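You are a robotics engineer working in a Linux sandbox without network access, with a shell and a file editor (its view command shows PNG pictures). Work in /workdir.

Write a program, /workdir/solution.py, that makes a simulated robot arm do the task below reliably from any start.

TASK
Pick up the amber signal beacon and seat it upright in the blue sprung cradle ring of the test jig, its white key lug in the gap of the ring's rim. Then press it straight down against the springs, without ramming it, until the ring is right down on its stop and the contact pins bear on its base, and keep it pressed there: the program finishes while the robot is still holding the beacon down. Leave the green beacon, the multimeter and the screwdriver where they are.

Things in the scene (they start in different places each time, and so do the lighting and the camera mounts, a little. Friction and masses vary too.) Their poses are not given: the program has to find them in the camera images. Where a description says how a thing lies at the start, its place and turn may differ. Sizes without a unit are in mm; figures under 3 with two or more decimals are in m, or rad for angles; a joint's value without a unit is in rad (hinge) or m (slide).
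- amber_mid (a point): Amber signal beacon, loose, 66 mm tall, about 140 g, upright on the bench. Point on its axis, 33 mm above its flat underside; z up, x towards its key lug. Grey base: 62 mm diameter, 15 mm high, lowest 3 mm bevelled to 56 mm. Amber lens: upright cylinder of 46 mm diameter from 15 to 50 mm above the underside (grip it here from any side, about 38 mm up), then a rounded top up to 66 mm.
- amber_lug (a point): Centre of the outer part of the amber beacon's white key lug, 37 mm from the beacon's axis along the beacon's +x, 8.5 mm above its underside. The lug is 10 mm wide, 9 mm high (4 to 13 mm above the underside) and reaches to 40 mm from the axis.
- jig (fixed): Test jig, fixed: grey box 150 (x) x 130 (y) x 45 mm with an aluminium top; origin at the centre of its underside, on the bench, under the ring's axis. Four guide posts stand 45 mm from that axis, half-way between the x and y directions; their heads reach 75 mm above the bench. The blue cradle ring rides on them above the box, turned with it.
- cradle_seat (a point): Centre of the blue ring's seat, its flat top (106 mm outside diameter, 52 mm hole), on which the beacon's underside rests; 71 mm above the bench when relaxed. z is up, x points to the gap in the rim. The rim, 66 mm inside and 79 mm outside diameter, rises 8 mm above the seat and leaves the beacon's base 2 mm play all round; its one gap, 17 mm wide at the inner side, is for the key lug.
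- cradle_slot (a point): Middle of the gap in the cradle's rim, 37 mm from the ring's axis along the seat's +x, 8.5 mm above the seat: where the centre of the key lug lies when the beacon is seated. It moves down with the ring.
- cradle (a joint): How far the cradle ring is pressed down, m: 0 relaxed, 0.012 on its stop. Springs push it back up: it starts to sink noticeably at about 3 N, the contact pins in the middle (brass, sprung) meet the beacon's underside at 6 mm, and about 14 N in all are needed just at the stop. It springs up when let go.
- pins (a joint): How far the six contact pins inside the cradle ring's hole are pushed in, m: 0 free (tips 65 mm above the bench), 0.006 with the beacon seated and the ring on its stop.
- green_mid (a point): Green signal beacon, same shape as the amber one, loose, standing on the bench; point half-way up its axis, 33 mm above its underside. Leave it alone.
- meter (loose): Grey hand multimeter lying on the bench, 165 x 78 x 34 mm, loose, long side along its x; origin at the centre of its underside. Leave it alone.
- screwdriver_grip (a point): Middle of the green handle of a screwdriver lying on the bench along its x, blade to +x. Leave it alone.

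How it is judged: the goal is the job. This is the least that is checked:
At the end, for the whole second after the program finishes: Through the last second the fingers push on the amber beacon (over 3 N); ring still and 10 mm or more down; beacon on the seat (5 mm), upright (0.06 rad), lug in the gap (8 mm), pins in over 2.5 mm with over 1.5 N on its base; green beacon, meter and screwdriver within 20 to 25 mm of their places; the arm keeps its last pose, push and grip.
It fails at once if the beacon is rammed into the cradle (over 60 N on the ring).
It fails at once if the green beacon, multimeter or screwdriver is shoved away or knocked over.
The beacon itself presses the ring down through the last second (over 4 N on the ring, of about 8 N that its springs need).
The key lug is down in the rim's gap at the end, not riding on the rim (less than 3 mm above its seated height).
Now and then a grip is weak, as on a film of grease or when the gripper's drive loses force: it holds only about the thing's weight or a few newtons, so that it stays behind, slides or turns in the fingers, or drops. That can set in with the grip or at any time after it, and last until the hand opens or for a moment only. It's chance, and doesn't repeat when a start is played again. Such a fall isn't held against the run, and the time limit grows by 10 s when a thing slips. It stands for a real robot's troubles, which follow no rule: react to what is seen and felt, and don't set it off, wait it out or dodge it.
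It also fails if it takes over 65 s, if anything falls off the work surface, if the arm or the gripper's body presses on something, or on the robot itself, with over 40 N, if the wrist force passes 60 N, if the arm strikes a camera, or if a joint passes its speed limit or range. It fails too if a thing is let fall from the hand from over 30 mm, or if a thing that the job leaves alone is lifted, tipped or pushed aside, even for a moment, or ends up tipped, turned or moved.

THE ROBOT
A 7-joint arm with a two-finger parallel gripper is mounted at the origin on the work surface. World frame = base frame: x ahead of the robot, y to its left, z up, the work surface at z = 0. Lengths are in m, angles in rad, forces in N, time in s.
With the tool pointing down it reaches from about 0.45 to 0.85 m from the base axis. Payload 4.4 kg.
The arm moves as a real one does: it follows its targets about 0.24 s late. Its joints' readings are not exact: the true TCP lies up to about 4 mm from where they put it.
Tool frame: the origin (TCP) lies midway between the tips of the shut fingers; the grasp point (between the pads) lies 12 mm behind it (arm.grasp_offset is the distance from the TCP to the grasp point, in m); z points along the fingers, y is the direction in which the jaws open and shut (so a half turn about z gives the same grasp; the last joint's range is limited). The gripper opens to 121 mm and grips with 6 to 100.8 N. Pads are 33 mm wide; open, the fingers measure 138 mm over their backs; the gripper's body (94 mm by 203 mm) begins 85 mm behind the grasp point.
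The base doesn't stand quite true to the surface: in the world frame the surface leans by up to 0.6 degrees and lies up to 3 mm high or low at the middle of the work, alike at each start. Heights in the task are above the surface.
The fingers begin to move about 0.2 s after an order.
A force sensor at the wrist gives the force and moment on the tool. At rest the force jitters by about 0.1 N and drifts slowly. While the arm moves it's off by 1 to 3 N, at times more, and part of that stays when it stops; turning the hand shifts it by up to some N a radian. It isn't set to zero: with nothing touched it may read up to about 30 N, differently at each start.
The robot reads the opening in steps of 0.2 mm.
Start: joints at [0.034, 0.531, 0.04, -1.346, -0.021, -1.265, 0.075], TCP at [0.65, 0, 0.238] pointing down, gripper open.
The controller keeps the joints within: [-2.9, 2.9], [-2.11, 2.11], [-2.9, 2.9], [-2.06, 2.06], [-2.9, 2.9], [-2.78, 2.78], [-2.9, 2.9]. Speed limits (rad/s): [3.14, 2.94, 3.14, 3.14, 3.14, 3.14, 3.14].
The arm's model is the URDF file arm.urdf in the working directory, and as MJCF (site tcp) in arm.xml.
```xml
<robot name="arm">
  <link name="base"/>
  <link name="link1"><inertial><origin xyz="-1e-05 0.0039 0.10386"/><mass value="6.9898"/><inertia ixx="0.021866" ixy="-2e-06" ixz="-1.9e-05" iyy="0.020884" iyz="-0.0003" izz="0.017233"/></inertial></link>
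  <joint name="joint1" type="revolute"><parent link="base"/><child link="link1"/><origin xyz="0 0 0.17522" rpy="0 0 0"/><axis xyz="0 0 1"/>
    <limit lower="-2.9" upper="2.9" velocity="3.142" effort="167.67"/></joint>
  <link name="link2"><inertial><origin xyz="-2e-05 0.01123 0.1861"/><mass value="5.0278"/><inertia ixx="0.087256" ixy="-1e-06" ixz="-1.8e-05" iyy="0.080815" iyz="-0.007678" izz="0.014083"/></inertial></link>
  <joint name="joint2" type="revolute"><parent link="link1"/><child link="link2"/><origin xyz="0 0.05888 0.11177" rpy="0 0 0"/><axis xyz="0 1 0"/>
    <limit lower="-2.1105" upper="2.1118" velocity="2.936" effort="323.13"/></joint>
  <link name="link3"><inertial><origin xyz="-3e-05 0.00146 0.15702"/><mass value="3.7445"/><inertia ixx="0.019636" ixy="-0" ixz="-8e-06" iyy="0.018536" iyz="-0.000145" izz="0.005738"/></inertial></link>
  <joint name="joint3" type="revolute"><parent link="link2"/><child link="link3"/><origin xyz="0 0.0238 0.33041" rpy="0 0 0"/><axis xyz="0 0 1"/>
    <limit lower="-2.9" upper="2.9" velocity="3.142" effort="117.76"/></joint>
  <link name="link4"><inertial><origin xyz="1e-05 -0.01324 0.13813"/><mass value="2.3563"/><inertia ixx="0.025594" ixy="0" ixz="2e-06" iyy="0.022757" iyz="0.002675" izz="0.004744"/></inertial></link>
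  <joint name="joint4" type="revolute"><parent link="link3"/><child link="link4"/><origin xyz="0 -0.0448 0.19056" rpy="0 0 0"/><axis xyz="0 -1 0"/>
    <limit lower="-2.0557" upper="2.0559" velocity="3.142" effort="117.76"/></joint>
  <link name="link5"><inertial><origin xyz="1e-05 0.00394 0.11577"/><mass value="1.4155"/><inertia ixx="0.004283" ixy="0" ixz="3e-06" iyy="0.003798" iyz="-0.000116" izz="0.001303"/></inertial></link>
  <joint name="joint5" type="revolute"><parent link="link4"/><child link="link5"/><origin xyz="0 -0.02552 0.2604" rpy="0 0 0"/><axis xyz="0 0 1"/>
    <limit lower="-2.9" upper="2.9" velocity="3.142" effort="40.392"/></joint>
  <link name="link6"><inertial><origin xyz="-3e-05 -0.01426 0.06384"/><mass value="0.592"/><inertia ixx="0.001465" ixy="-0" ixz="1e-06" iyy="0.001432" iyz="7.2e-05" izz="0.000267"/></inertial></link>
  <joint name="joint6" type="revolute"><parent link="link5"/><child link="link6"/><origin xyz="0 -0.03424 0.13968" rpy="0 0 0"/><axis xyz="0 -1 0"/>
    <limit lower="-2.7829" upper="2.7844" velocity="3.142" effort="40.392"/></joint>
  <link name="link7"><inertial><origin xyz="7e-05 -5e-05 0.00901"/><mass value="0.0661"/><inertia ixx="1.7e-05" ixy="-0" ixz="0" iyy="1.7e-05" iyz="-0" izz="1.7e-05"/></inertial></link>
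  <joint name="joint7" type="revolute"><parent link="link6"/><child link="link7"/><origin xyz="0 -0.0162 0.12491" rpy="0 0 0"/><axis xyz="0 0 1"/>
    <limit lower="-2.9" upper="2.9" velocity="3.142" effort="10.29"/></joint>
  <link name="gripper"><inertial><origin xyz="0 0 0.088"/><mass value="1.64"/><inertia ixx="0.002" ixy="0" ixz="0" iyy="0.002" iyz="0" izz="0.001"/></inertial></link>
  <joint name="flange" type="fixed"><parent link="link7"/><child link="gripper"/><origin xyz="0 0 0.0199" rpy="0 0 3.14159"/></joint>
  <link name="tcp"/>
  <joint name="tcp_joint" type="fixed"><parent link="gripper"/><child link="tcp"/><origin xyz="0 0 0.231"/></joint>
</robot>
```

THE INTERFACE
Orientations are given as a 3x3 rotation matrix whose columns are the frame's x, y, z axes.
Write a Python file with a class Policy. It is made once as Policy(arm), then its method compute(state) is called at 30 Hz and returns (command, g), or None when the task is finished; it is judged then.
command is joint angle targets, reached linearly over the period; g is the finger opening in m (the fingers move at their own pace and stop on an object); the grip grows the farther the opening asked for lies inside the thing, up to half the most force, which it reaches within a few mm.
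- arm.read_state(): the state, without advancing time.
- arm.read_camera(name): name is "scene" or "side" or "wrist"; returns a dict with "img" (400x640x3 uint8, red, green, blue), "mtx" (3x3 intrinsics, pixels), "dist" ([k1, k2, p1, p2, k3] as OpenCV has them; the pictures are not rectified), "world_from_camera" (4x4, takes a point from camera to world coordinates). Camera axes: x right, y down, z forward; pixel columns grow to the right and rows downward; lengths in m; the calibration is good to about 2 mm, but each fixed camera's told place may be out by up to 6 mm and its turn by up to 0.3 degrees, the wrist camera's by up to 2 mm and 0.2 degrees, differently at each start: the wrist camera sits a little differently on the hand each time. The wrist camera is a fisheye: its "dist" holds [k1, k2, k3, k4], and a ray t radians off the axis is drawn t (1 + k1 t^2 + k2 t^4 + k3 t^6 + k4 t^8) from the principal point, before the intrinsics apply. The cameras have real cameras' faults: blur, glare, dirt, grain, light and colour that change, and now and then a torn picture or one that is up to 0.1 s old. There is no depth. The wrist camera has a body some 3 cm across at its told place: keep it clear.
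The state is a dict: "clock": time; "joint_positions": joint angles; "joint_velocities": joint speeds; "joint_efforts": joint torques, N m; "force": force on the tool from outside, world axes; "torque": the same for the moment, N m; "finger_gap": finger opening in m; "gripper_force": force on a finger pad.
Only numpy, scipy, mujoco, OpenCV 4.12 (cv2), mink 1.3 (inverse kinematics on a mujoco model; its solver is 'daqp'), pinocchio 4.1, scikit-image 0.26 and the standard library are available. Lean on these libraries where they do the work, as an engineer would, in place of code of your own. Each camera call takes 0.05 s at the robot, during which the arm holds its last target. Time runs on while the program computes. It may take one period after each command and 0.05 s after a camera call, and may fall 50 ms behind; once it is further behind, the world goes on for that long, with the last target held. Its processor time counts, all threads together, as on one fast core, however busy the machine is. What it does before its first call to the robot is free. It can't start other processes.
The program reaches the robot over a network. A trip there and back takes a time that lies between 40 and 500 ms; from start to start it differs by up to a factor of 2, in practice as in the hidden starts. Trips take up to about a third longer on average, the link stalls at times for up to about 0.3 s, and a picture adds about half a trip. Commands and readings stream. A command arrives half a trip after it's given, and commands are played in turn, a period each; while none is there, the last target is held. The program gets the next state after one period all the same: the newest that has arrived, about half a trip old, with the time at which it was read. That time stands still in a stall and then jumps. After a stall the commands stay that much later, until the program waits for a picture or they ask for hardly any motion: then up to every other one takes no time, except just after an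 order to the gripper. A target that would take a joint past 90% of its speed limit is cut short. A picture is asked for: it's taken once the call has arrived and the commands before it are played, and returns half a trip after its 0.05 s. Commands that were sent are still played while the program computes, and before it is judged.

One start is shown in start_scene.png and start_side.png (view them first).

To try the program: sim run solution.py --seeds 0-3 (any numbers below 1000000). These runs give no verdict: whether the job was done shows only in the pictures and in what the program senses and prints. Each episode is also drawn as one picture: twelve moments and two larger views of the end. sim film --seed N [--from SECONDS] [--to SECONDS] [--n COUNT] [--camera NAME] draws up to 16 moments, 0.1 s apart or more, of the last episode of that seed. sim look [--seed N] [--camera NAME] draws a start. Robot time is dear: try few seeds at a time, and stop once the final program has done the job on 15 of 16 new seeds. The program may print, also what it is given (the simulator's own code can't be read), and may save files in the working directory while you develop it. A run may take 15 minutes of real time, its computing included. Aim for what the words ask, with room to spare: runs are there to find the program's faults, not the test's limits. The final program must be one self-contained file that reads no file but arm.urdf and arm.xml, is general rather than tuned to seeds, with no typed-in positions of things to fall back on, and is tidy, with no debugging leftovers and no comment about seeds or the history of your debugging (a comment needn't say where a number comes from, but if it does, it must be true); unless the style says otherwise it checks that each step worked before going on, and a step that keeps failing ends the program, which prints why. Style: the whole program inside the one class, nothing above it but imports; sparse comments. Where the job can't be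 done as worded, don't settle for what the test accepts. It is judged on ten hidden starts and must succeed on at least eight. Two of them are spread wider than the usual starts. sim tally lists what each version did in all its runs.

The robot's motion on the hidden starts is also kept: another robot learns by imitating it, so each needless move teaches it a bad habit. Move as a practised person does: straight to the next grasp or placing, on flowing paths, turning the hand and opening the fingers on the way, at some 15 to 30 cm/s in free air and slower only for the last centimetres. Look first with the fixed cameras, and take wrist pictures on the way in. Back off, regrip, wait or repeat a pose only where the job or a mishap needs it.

View /workdir/start_scene.png

View /workdir/start_side.png

```bash
cd /workdir; ls -la; cat arm.xml; sim --help; nproc; python -V
```

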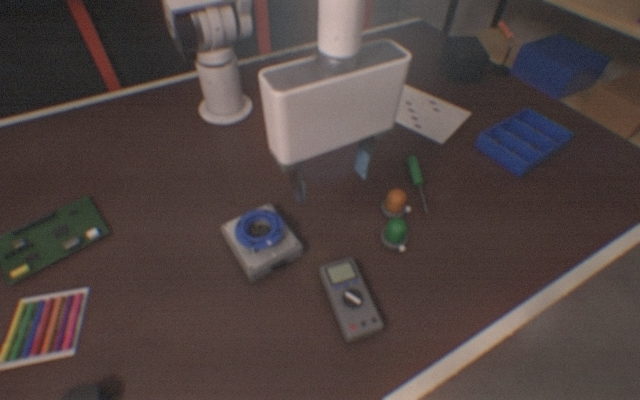

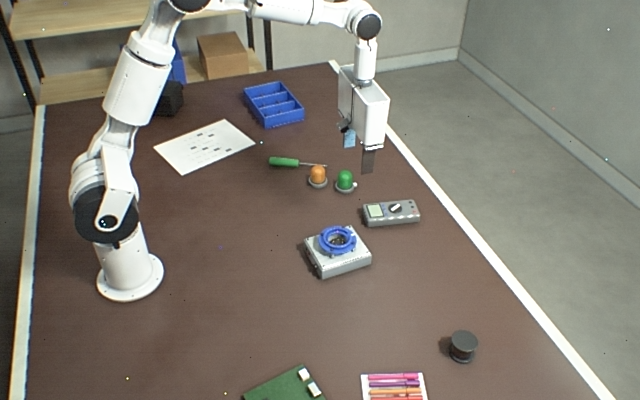

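```text
total 716
drwxr-xr-x  3 agent agent   4096 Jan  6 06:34 .
drwxr-xr-x 23 root  root    4096 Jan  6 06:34 ..
-rw-r--r--  1 agent agent   3484 Jan  1  1970 arm.urdf
-rw-r--r--  1 agent agent   2417 Jan  1  1970 arm.xml
drwxr-xr-x  2 agent agent   4096 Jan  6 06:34 pics
-rw-r--r--  1 agent agent 381669 Jan  1  1970 start_scene.png
-rw-r--r--  1 agent agent 325606 Jan  1  1970 start_side.png
<mujoco model="arm">
  <compiler angle="radian" eulerseq="XYZ"/>
  <worldbody>
    <body name="link1" pos="0 0 0.17522" euler="0 0 0">
      <joint name="joint1" axis="0 0 1" range="-2.9 2.9" armature="4.79"/>
      <inertial pos="-1e-05 0.0039 0.10386" mass="6.9898" fullinertia="0.021866 0.020884 0.017233 -2e-06 -1.9e-05 -0.0003"/>
      <body name="link2" pos="0 0.05888 0.11177" euler="0 0 0">
        <joint name="joint2" axis="0 1 0" range="-2.1105 2.1118" armature="12.2"/>
        <inertial pos="-2e-05 0.01123 0.1861" mass="5.0278" fullinertia="0.087256 0.080815 0.014083 -1e-06 -1.8e-05 -0.007678"/>
        <body name="link3" pos="0 0.0238 0.33041" euler="0 0 0">
          <joint name="joint3" axis="0 0 1" range="-2.9 2.9" armature="2.65"/>
          <inertial pos="-3e-05 0.00146 0.15702" mass="3.7445" fullinertia="0.019636 0.018536 0.005738 -0 -8e-06 -0.000145"/>
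          <body name="link4" pos="0 -0.0448 0.19056" euler="0 0 0">
            <joint name="joint4" axis="0 -1 0" range="-2.0557 2.0559" armature="1.63"/>
            <inertial pos="1e-05 -0.01324 0.13813" mass="2.3563" fullinertia="0.025594 0.022757 0.004744 0 2e-06 0.002675"/>
            <body name="link5" pos="0 -0.02552 0.2604" euler="0 0 0">
              <joint name="joint5" axis="0 0 1" range="-2.9 2.9" armature="0.284"/>
              <inertial pos="1e-05 0.00394 0.11577" mass="1.4155" fullinertia="0.004283 0.003798 0.001303 0 3e-06 -0.000116"/>
              <body name="link6" pos="0 -0.03424 0.13968" euler="0 0 0">
                <joint name="joint6" axis="0 -1 0" range="-2.7829 2.7844" armature="0.27"/>
                <inertial pos="-3e-05 -0.01426 0.06384" mass="0.592" fullinertia="0.001465 0.001432 0.000267 -0 1e-06 7.2e-05"/>
                <body name="link7" pos="0 -0.0162 0.12491" euler="0 0 0">
                  <joint name="joint7" axis="0 0 1" range="-2.9 2.9" armature="0.0303"/>
                  <inertial pos="7e-05 -5e-05 0.00901" mass="0.0661" fullinertia="1.7e-05 1.7e-05 1.7e-05 -0 0 -0"/>
                  <body name="gripper" pos="0 0 0.0199" euler="0 0 3.14159">
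                    <inertial pos="0 0 0.088" mass="1.64" diaginertia="0.002 0.002 0.001"/>
                    <site name="tcp" pos="0 0 0.231"/>
                  </body>
                </body>
              </body>
            </body>
          </body>
        </body>
      </body>
    </body>
  </worldbody>
</mujoco>usage: sim [-h] {run,look,film,tally} ...

positional arguments:
  {run,look,film,tally}

options:
  -h, --help            show this help message and exit
4
Python 3.13.15
```

```bash
cd /workdir; for c in run look film tally; do sim $c --help; done; ls pics; for s in 1 2; do sim look --seed $s --camera wrist; done; sim tally
```

```text
usage: sim run [-h] [--seeds SEEDS] [--film] program

positional arguments:
  program

options:
  -h, --help     show this help message and exit
  --seeds SEEDS
  --film
usage: sim look [-h] [--seed SEED] [--camera CAMERA]

options:
  -h, --help       show this help message and exit
  --seed SEED
  --camera CAMERA
usage: sim film [-h] [--seed SEED] [--from START] [--to STOP] [--n N]
                [--camera CAMERA]

options:
  -h, --help       show this help message and exit
  --seed SEED
  --from START
  --to STOP
  --n N
  --camera CAMERA
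usage: sim tally [-h] [program]

positional arguments:
  program

options:
  -h, --help  show this help message and exit
picture: /workdir/pics/look_1.png
picture: /workdir/pics/look_2.png
no runs yet
```

View /workdir/pics/look_1.png

View /workdir/pics/look_2.png

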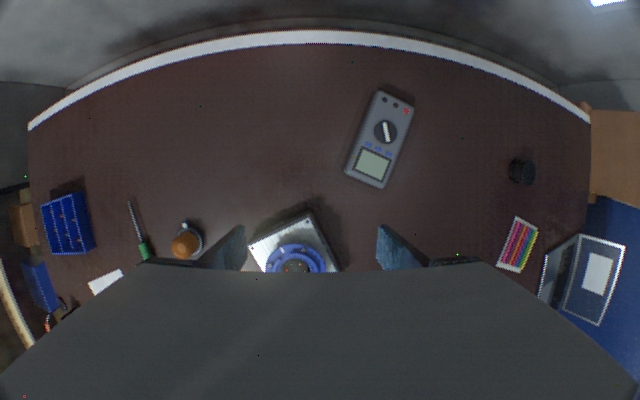

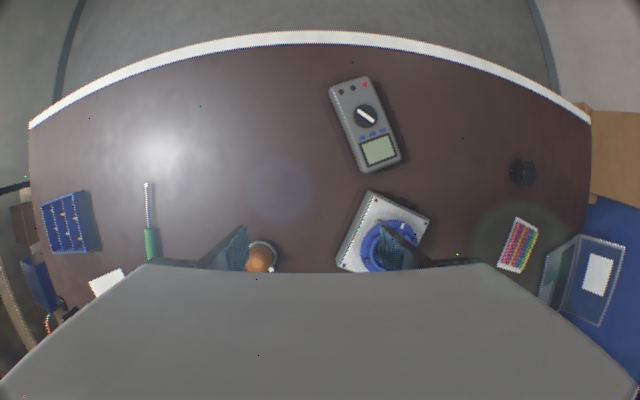

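```bash
cd /workdir; mkdir -p dev data; cat > dev/probe.py <<'E'
import numpy as np, pickle, time, os
class Policy:
    def __init__(s, arm):
        s.arm=arm
        print([a for a in dir(arm) if not a.startswith('_')], arm.grasp_offset)
        st=arm.read_state(); d={'st':st}
        for n in ('scene','side','wrist'):
            d[n]=arm.read_camera(n); print(n, arm.read_state()['clock'])
        k=len(os.listdir('data'))
        pickle.dump(d,open(f'data/p{time.time():.3f}.pkl','wb'))
        np.set_printoptions(precision=4,suppress=True)
        print(st)
        for n in ('scene','side','wrist'): print(n,{k:v for k,v in d[n].items() if k!='img'})
    def compute(s,st): return None
E
sim run dev/probe.py --seeds 0-1; ls data
```

```text
seed 0: ran (2.01 s)
  peaks (forces smoothed over 0.04 s; joint_speed as a share of its limit): {'wrist_N': 0.02, 'joint_speed': 0.0}
  printed:
    ['Unreachable', 'grasp_offset', 'read_camera', 'read_state'] 0.0115
    scene 0.175
    side 0.4083
    wrist 0.65
    {'clock': 0.0, 'joint_positions': array([ 0.0343,  0.5312,  0.0404, -1.3458, -0.0213, -1.265 ,  0.0754]), 'joint_velocities': array([-0.0009, -0.0004, -0.0007, -0.0001,  0.0005,  0.0017,  0.0002]), 'joint_efforts': array([ -0.0811, -49.9764,  -2.1694,  18.1375,  -1.0188,  -0.0368,
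             0.0056]), 'force': array([  3.2192,   6.2051, -10.3946]), 'torque': array([ 0.1097, -0.0839, -0.0191]), 'gripper_force': 0.0, 'finger_gap': 0.121044}
    scene {'mtx': array([[358.1667,   0.    , 320.3333],
           [  0.    , 358.    , 199.8333],
           [  0.    ,   0.    ,   1.    ]]), 'dist': array([-0.028 ,  0.0185,  0.    ,  0.    ,  0.    ]), 'world_from_camera': array([[ 0.5661,  0.6412, -0.5181,  0.9948],
           [ 0.8243, -0.4355,  0.3618, -0.2474],
           [ 0.0063, -0.6318, -0.7751,  0.7149],
           [ 0.    ,  0.    ,  0.    ,  1.    ]])}
    side {'mtx': array([[537.59,   0.  , 319.5 ],
           [  0.  , 537.59, 199.5 ],
           [  0.  ,   0.  ,   1.  ]]), 'dist': array([0., 0., 0., 0., 0.]), 'world_from_camera': array([[ 0.9397, -0.2132,  0.2673,  0.152 ],
           [-0.3418, -0.6049,  0.7192, -1.0996],
           [ 0.0083, -0.7672, -0.6413,  1.0923],
           [ 0.    ,  0.    ,  0.    ,  1.    ]])}
    wrist {'mtx': array([[246.508,   0.   , 308.144],
           [  0.   , 246.572, 213.012],
           [  0.   ,   0.   ,   1.   ]]), 'dist': array([-0.0236,  0.0032, -0.0016, -0.0001]), 'world_from_camera': array([[-0.0009, -0.9733, -0.2294,  0.726 ],
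           [-1.    ,  0.001 , -0.0003,  0.005 ],
           [ 0.0005,  0.2294, -0.9733,  0.4487],
           [ 0.    ,  0.    ,  0.    ,  1.    ]])}
seed 1: ran (2.15 s)
  peaks (forces smoothed over 0.04 s; joint_speed as a share of its limit): {'wrist_N': 0.02, 'joint_speed': 0.0}
  printed:
    ['Unreachable', 'grasp_offset', 'read_camera', 'read_state'] 0.0115
    scene 0.1917
    side 0.4833
    wrist 0.7667
    {'clock': 0.0, 'joint_positions': array([ 0.0343,  0.5312,  0.0404, -1.3458, -0.0213, -1.265 ,  0.0754]), 'joint_velocities': array([-0.0008, -0.    ,  0.0012,  0.0008,  0.0006,  0.0009,  0.0005]), 'joint_efforts': array([ -0.0803, -49.9703,  -2.1664,  18.1448,  -1.0133,  -0.0345,
             0.0055]), 'force': array([ 0.9289, -5.9028, -2.68  ]), 'torque': array([-0.0119,  0.0254, -0.0856]), 'gripper_force': 0.0, 'finger_gap': 0.121044}
    scene {'mtx': array([[358.1667,   0.    , 320.3333],
           [  0.    , 358.    , 199.8333],
           [  0.    ,   0.    ,   1.    ]]), 'dist': array([-0.028 ,  0.0185,  0.    ,  0.    ,  0.    ]), 'world_from_camera': array([[ 0.5982,  0.6021, -0.5288,  0.9977],
           [ 0.8013, -0.4404,  0.405 , -0.2688],
           [ 0.0109, -0.666 , -0.7459,  0.6765],
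           [ 0.    ,  0.    ,  0.    ,  1.    ]])}
    side {'mtx': array([[537.59,   0.  , 319.5 ],
           [  0.  , 537.59, 199.5 ],
           [  0.  ,   0.  ,   1.  ]]), 'dist': array([0., 0., 0., 0., 0.]), 'world_from_camera': array([[ 0.9311, -0.2499,  0.2656,  0.1515],
           [-0.3642, -0.5989,  0.7132, -1.0853],
           [-0.0192, -0.7608, -0.6487,  1.1067],
           [ 0.    ,  0.    ,  0.    ,  1.    ]])}
    wrist {'mtx': array([[246.508,   0.   , 308.144],
           [  0.   , 246.572, 213.012],
           [  0.   ,   0.   ,   1.   ]]), 'dist': array([-0.0236,  0.0032, -0.0016, -0.0001]), 'world_from_camera': array([[-0.0009, -0.9733, -0.2294,  0.726 ],
           [-1.    ,  0.001 , -0.0003,  0.005 ],
           [ 0.0005,  0.2294, -0.9733,  0.4487],
           [ 0.    ,  0.    ,  0.    ,  1.    ]])}
2 run
p1799217331.978.pkl
p1799217333.045.pkl
```

```bash
cd /workdir; sed -i '/print(/d' dev/probe.py; sed -i 's/^        for n in (.scene.,.side.,.wrist.):$/        for n in ("scene","side","wrist"):\n            d[n]=arm.read_camera(n)/' dev/probe.py; cat dev/probe.py; sim run dev/probe.py --seeds 2-9 | grep seed
cat > dev/mont.py <<'E'
import pickle,glob,cv2,numpy as np
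fs=sorted(glob.glob('data/p*.pkl'))
for cam,(x0,y0,x1,y1) in dict(scene=(160,110,480,370),side=(220,110,470,320)).items():
    t=[cv2.resize(pickle.load(open(f,'rb'))[cam]['img'][y0:y1,x0:x1,::-1],(500,410),interpolation=cv2.INTER_CUBIC) for f in fs]
    while len(t)%4:t.append(t[0]*0)
    cv2.imwrite(f'pics/m_{cam}.png',np.vstack([np.hstack(t[i:i+4]) for i in range(0,len(t),4)]))
E
python dev/mont.py
```

View /workdir/pics/m_scene.png

View /workdir/pics/m_side.png

```text
import numpy as np, pickle, time, os
class Policy:
    def __init__(s, arm):
        s.arm=arm
        st=arm.read_state(); d={'st':st}
        for n in ("scene","side","wrist"):
            d[n]=arm.read_camera(n)
        k=len(os.listdir('data'))
        pickle.dump(d,open(f'data/p{time.time():.3f}.pkl','wb'))
        np.set_printoptions(precision=4,suppress=True)
    def compute(s,st): return None
seed 2: ran (2.11 s)
seed 3: ran (2.1 s)
seed 4: ran (2.16 s)
seed 5: ran (2.03 s)
seed 6: ran (2.18 s)
seed 7: ran (2.15 s)
seed 8: ran (2.35 s)
seed 9: ran (2.1 s)
```

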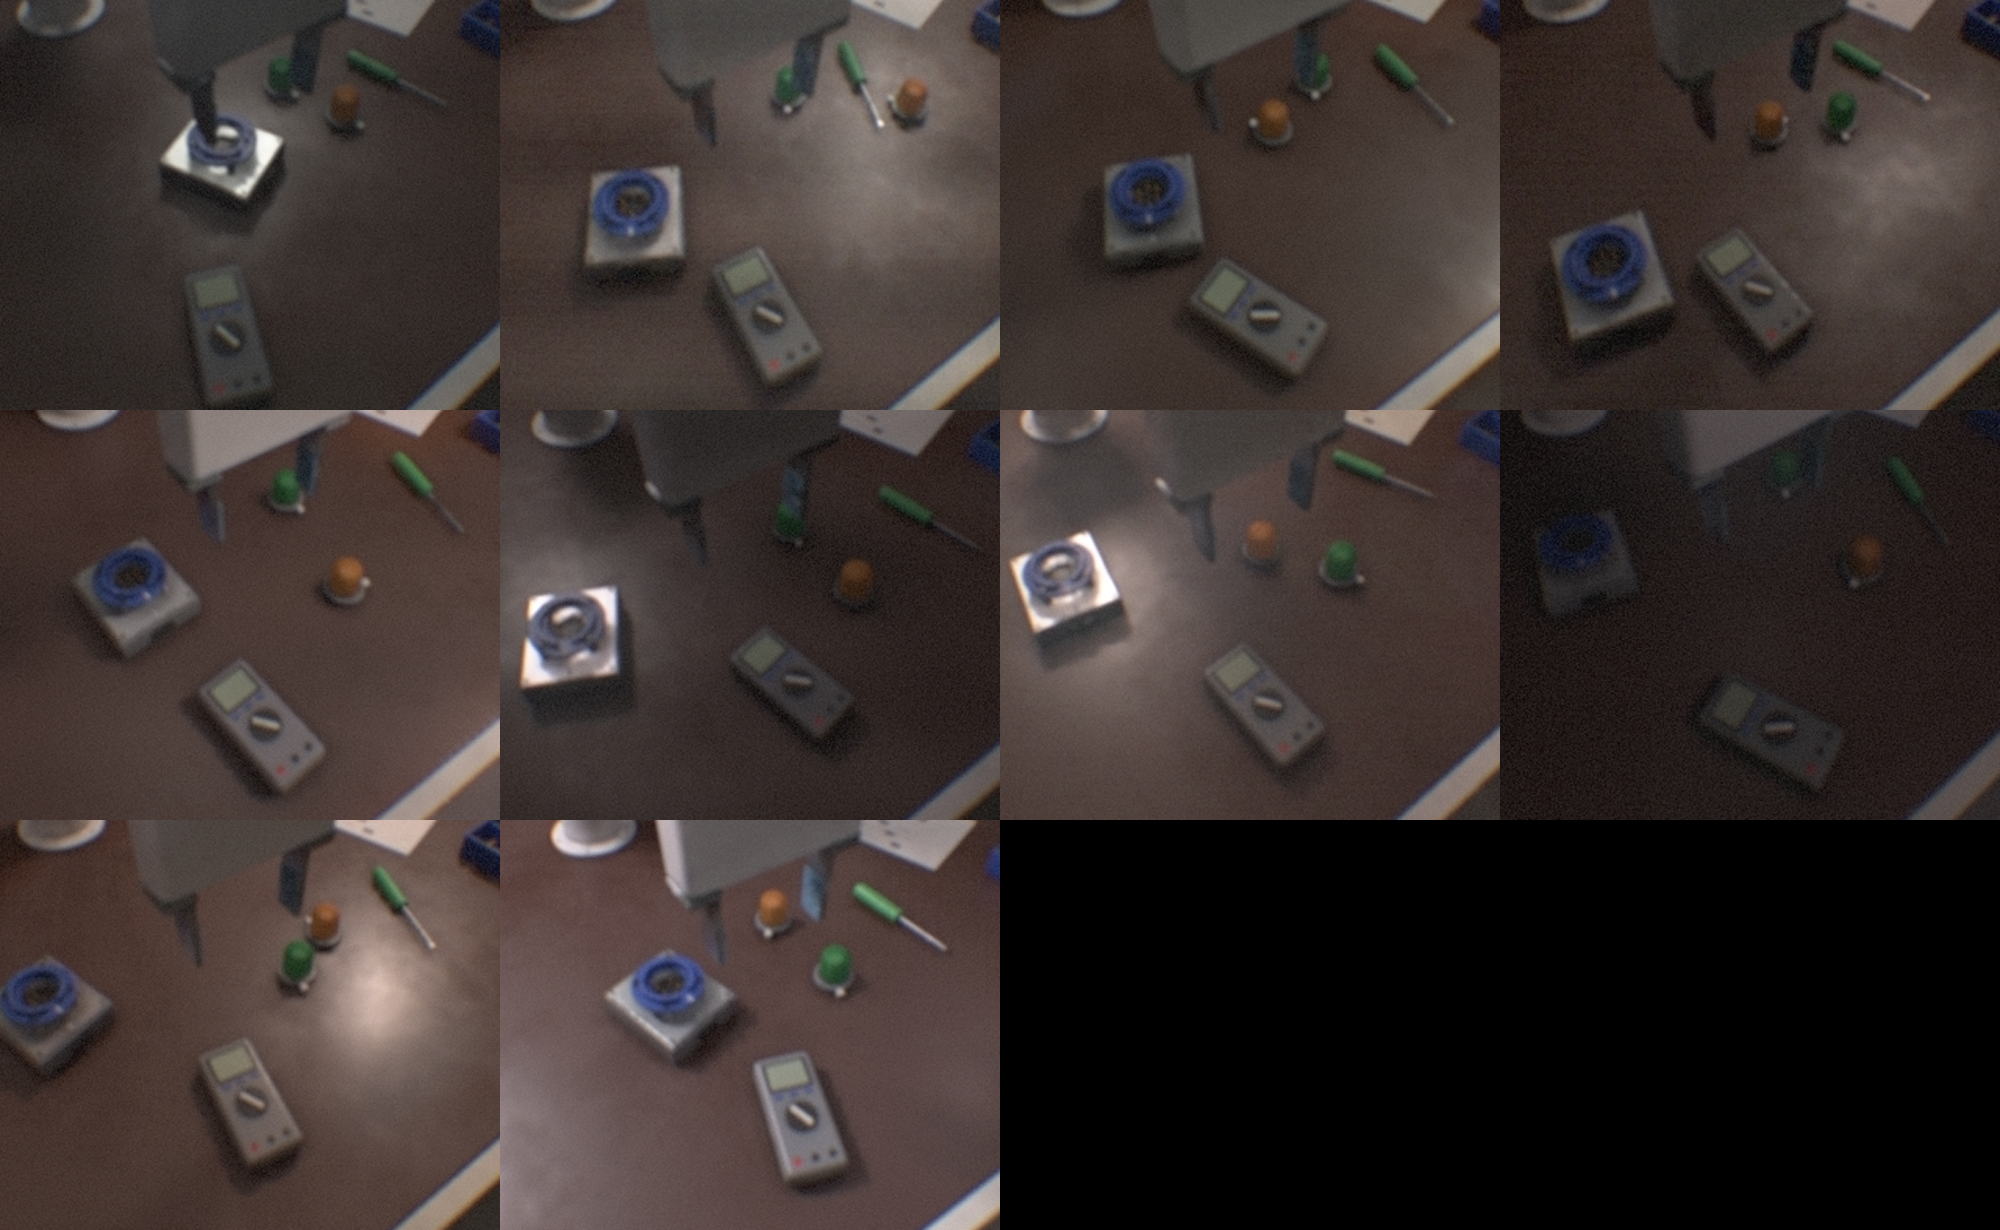

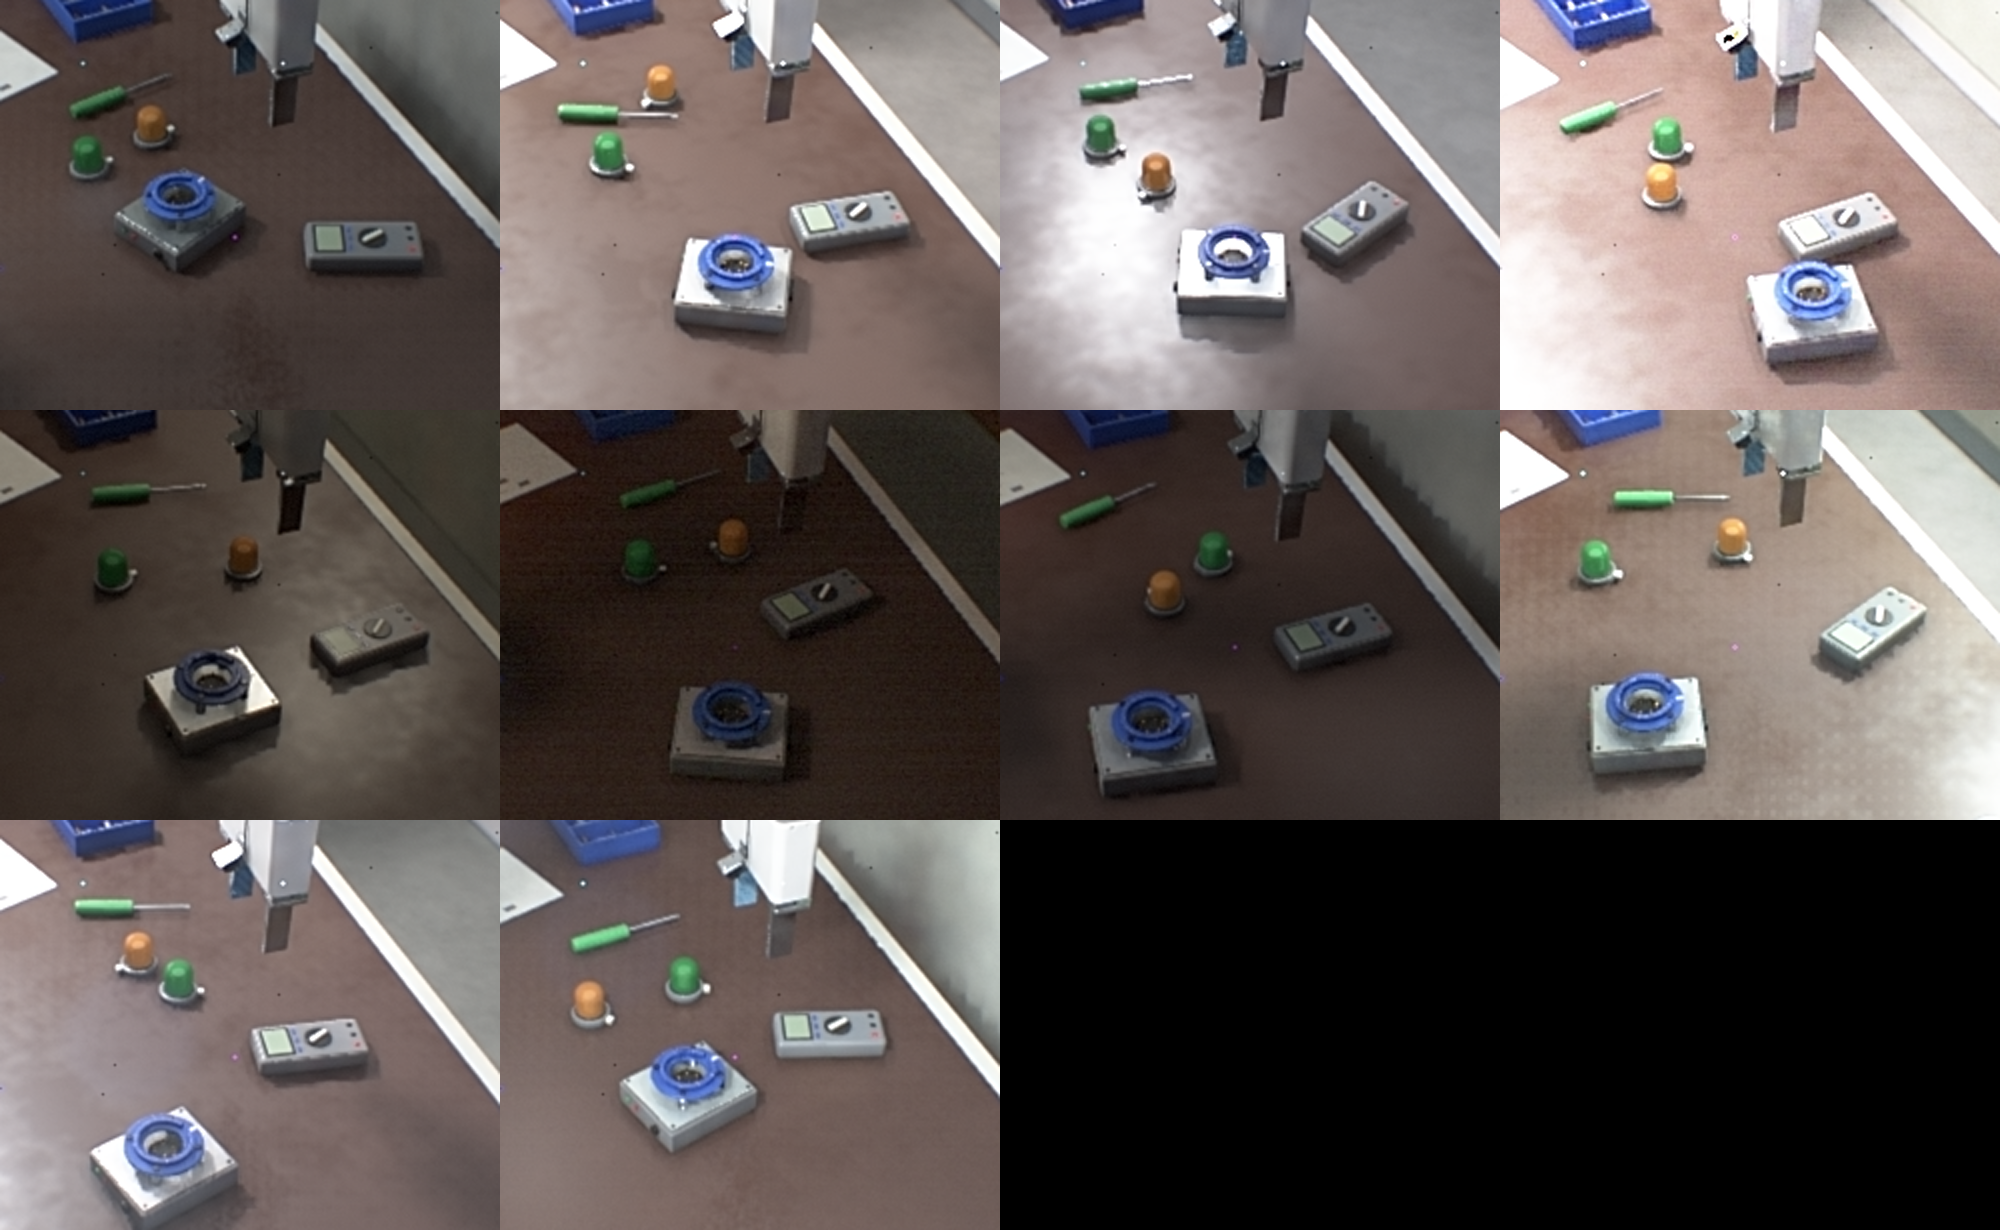

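```bash
cd /workdir; cat > dev/c1.py <<'E'
import pickle,glob,cv2,numpy as np,time
fs=sorted(glob.glob('data/p*.pkl'))
def project(v,P):
    T=v['world_from_camera'];p=(P-T[:3,3])@T[:3,:3];K=v['mtx'];d=v['dist']
    if len(d)==4:
        r=np.hypot(p[...,0],p[...,1])+1e-9;t=np.arctan2(r,p[...,2]);s=t*np.polyval([*d[::-1],1],t*t)/r
    else:
        r2=(p[...,0]**2+p[...,1]**2)/p[...,2]**2;s=(1+d[0]*r2+d[1]*r2*r2)/p[...,2]
    return (p[...,:2]*s[...,None]*[K[0,0],K[1,1]]+K[:2,2]).astype('f4')
X,Y=np.meshgrid(np.arange(.25,1.0,.003),np.arange(-.55,.55,.003),indexing='ij')
rows=[]
for f in fs:
    d=pickle.load(open(f,'rb'));r=[]
    for c in ('scene','side','wrist'):
        uv=project(d[c],np.dstack([X,Y,X*0+.04]))
        im=cv2.GaussianBlur(d[c]['img'].astype('f4'),(0,0),.8)
        o=cv2.remap(im,uv,None,cv2.INTER_LINEAR)
        R,G,B=o.transpose(2,0,1);m=o.max(2)+20
        am=(np.minimum(R-B,2.2*(G-B)))/m;bl=(B-np.maximum(R,G))/m;gr=(G-np.maximum(R,B))/m
        r+=[o[...,::-1],np.dstack([bl,gr,am]).clip(0,1)*400] if c!='wrist' else [np.dstack([bl,gr,am]).clip(0,1)*400]
    rows.append(np.hstack(r))
cv2.imwrite('pics/a.png',np.vstack(rows[:5]));cv2.imwrite('pics/b.png',np.vstack(rows[5:]))
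E
python dev/c1.py
```

View /workdir/pics/a.png

View /workdir/pics/b.png

```text
[ WARN:0@0.834] global loadsave.cpp:1063 imwrite_ Unsupported depth image for selected encoder is fallbacked to CV_8U.
```

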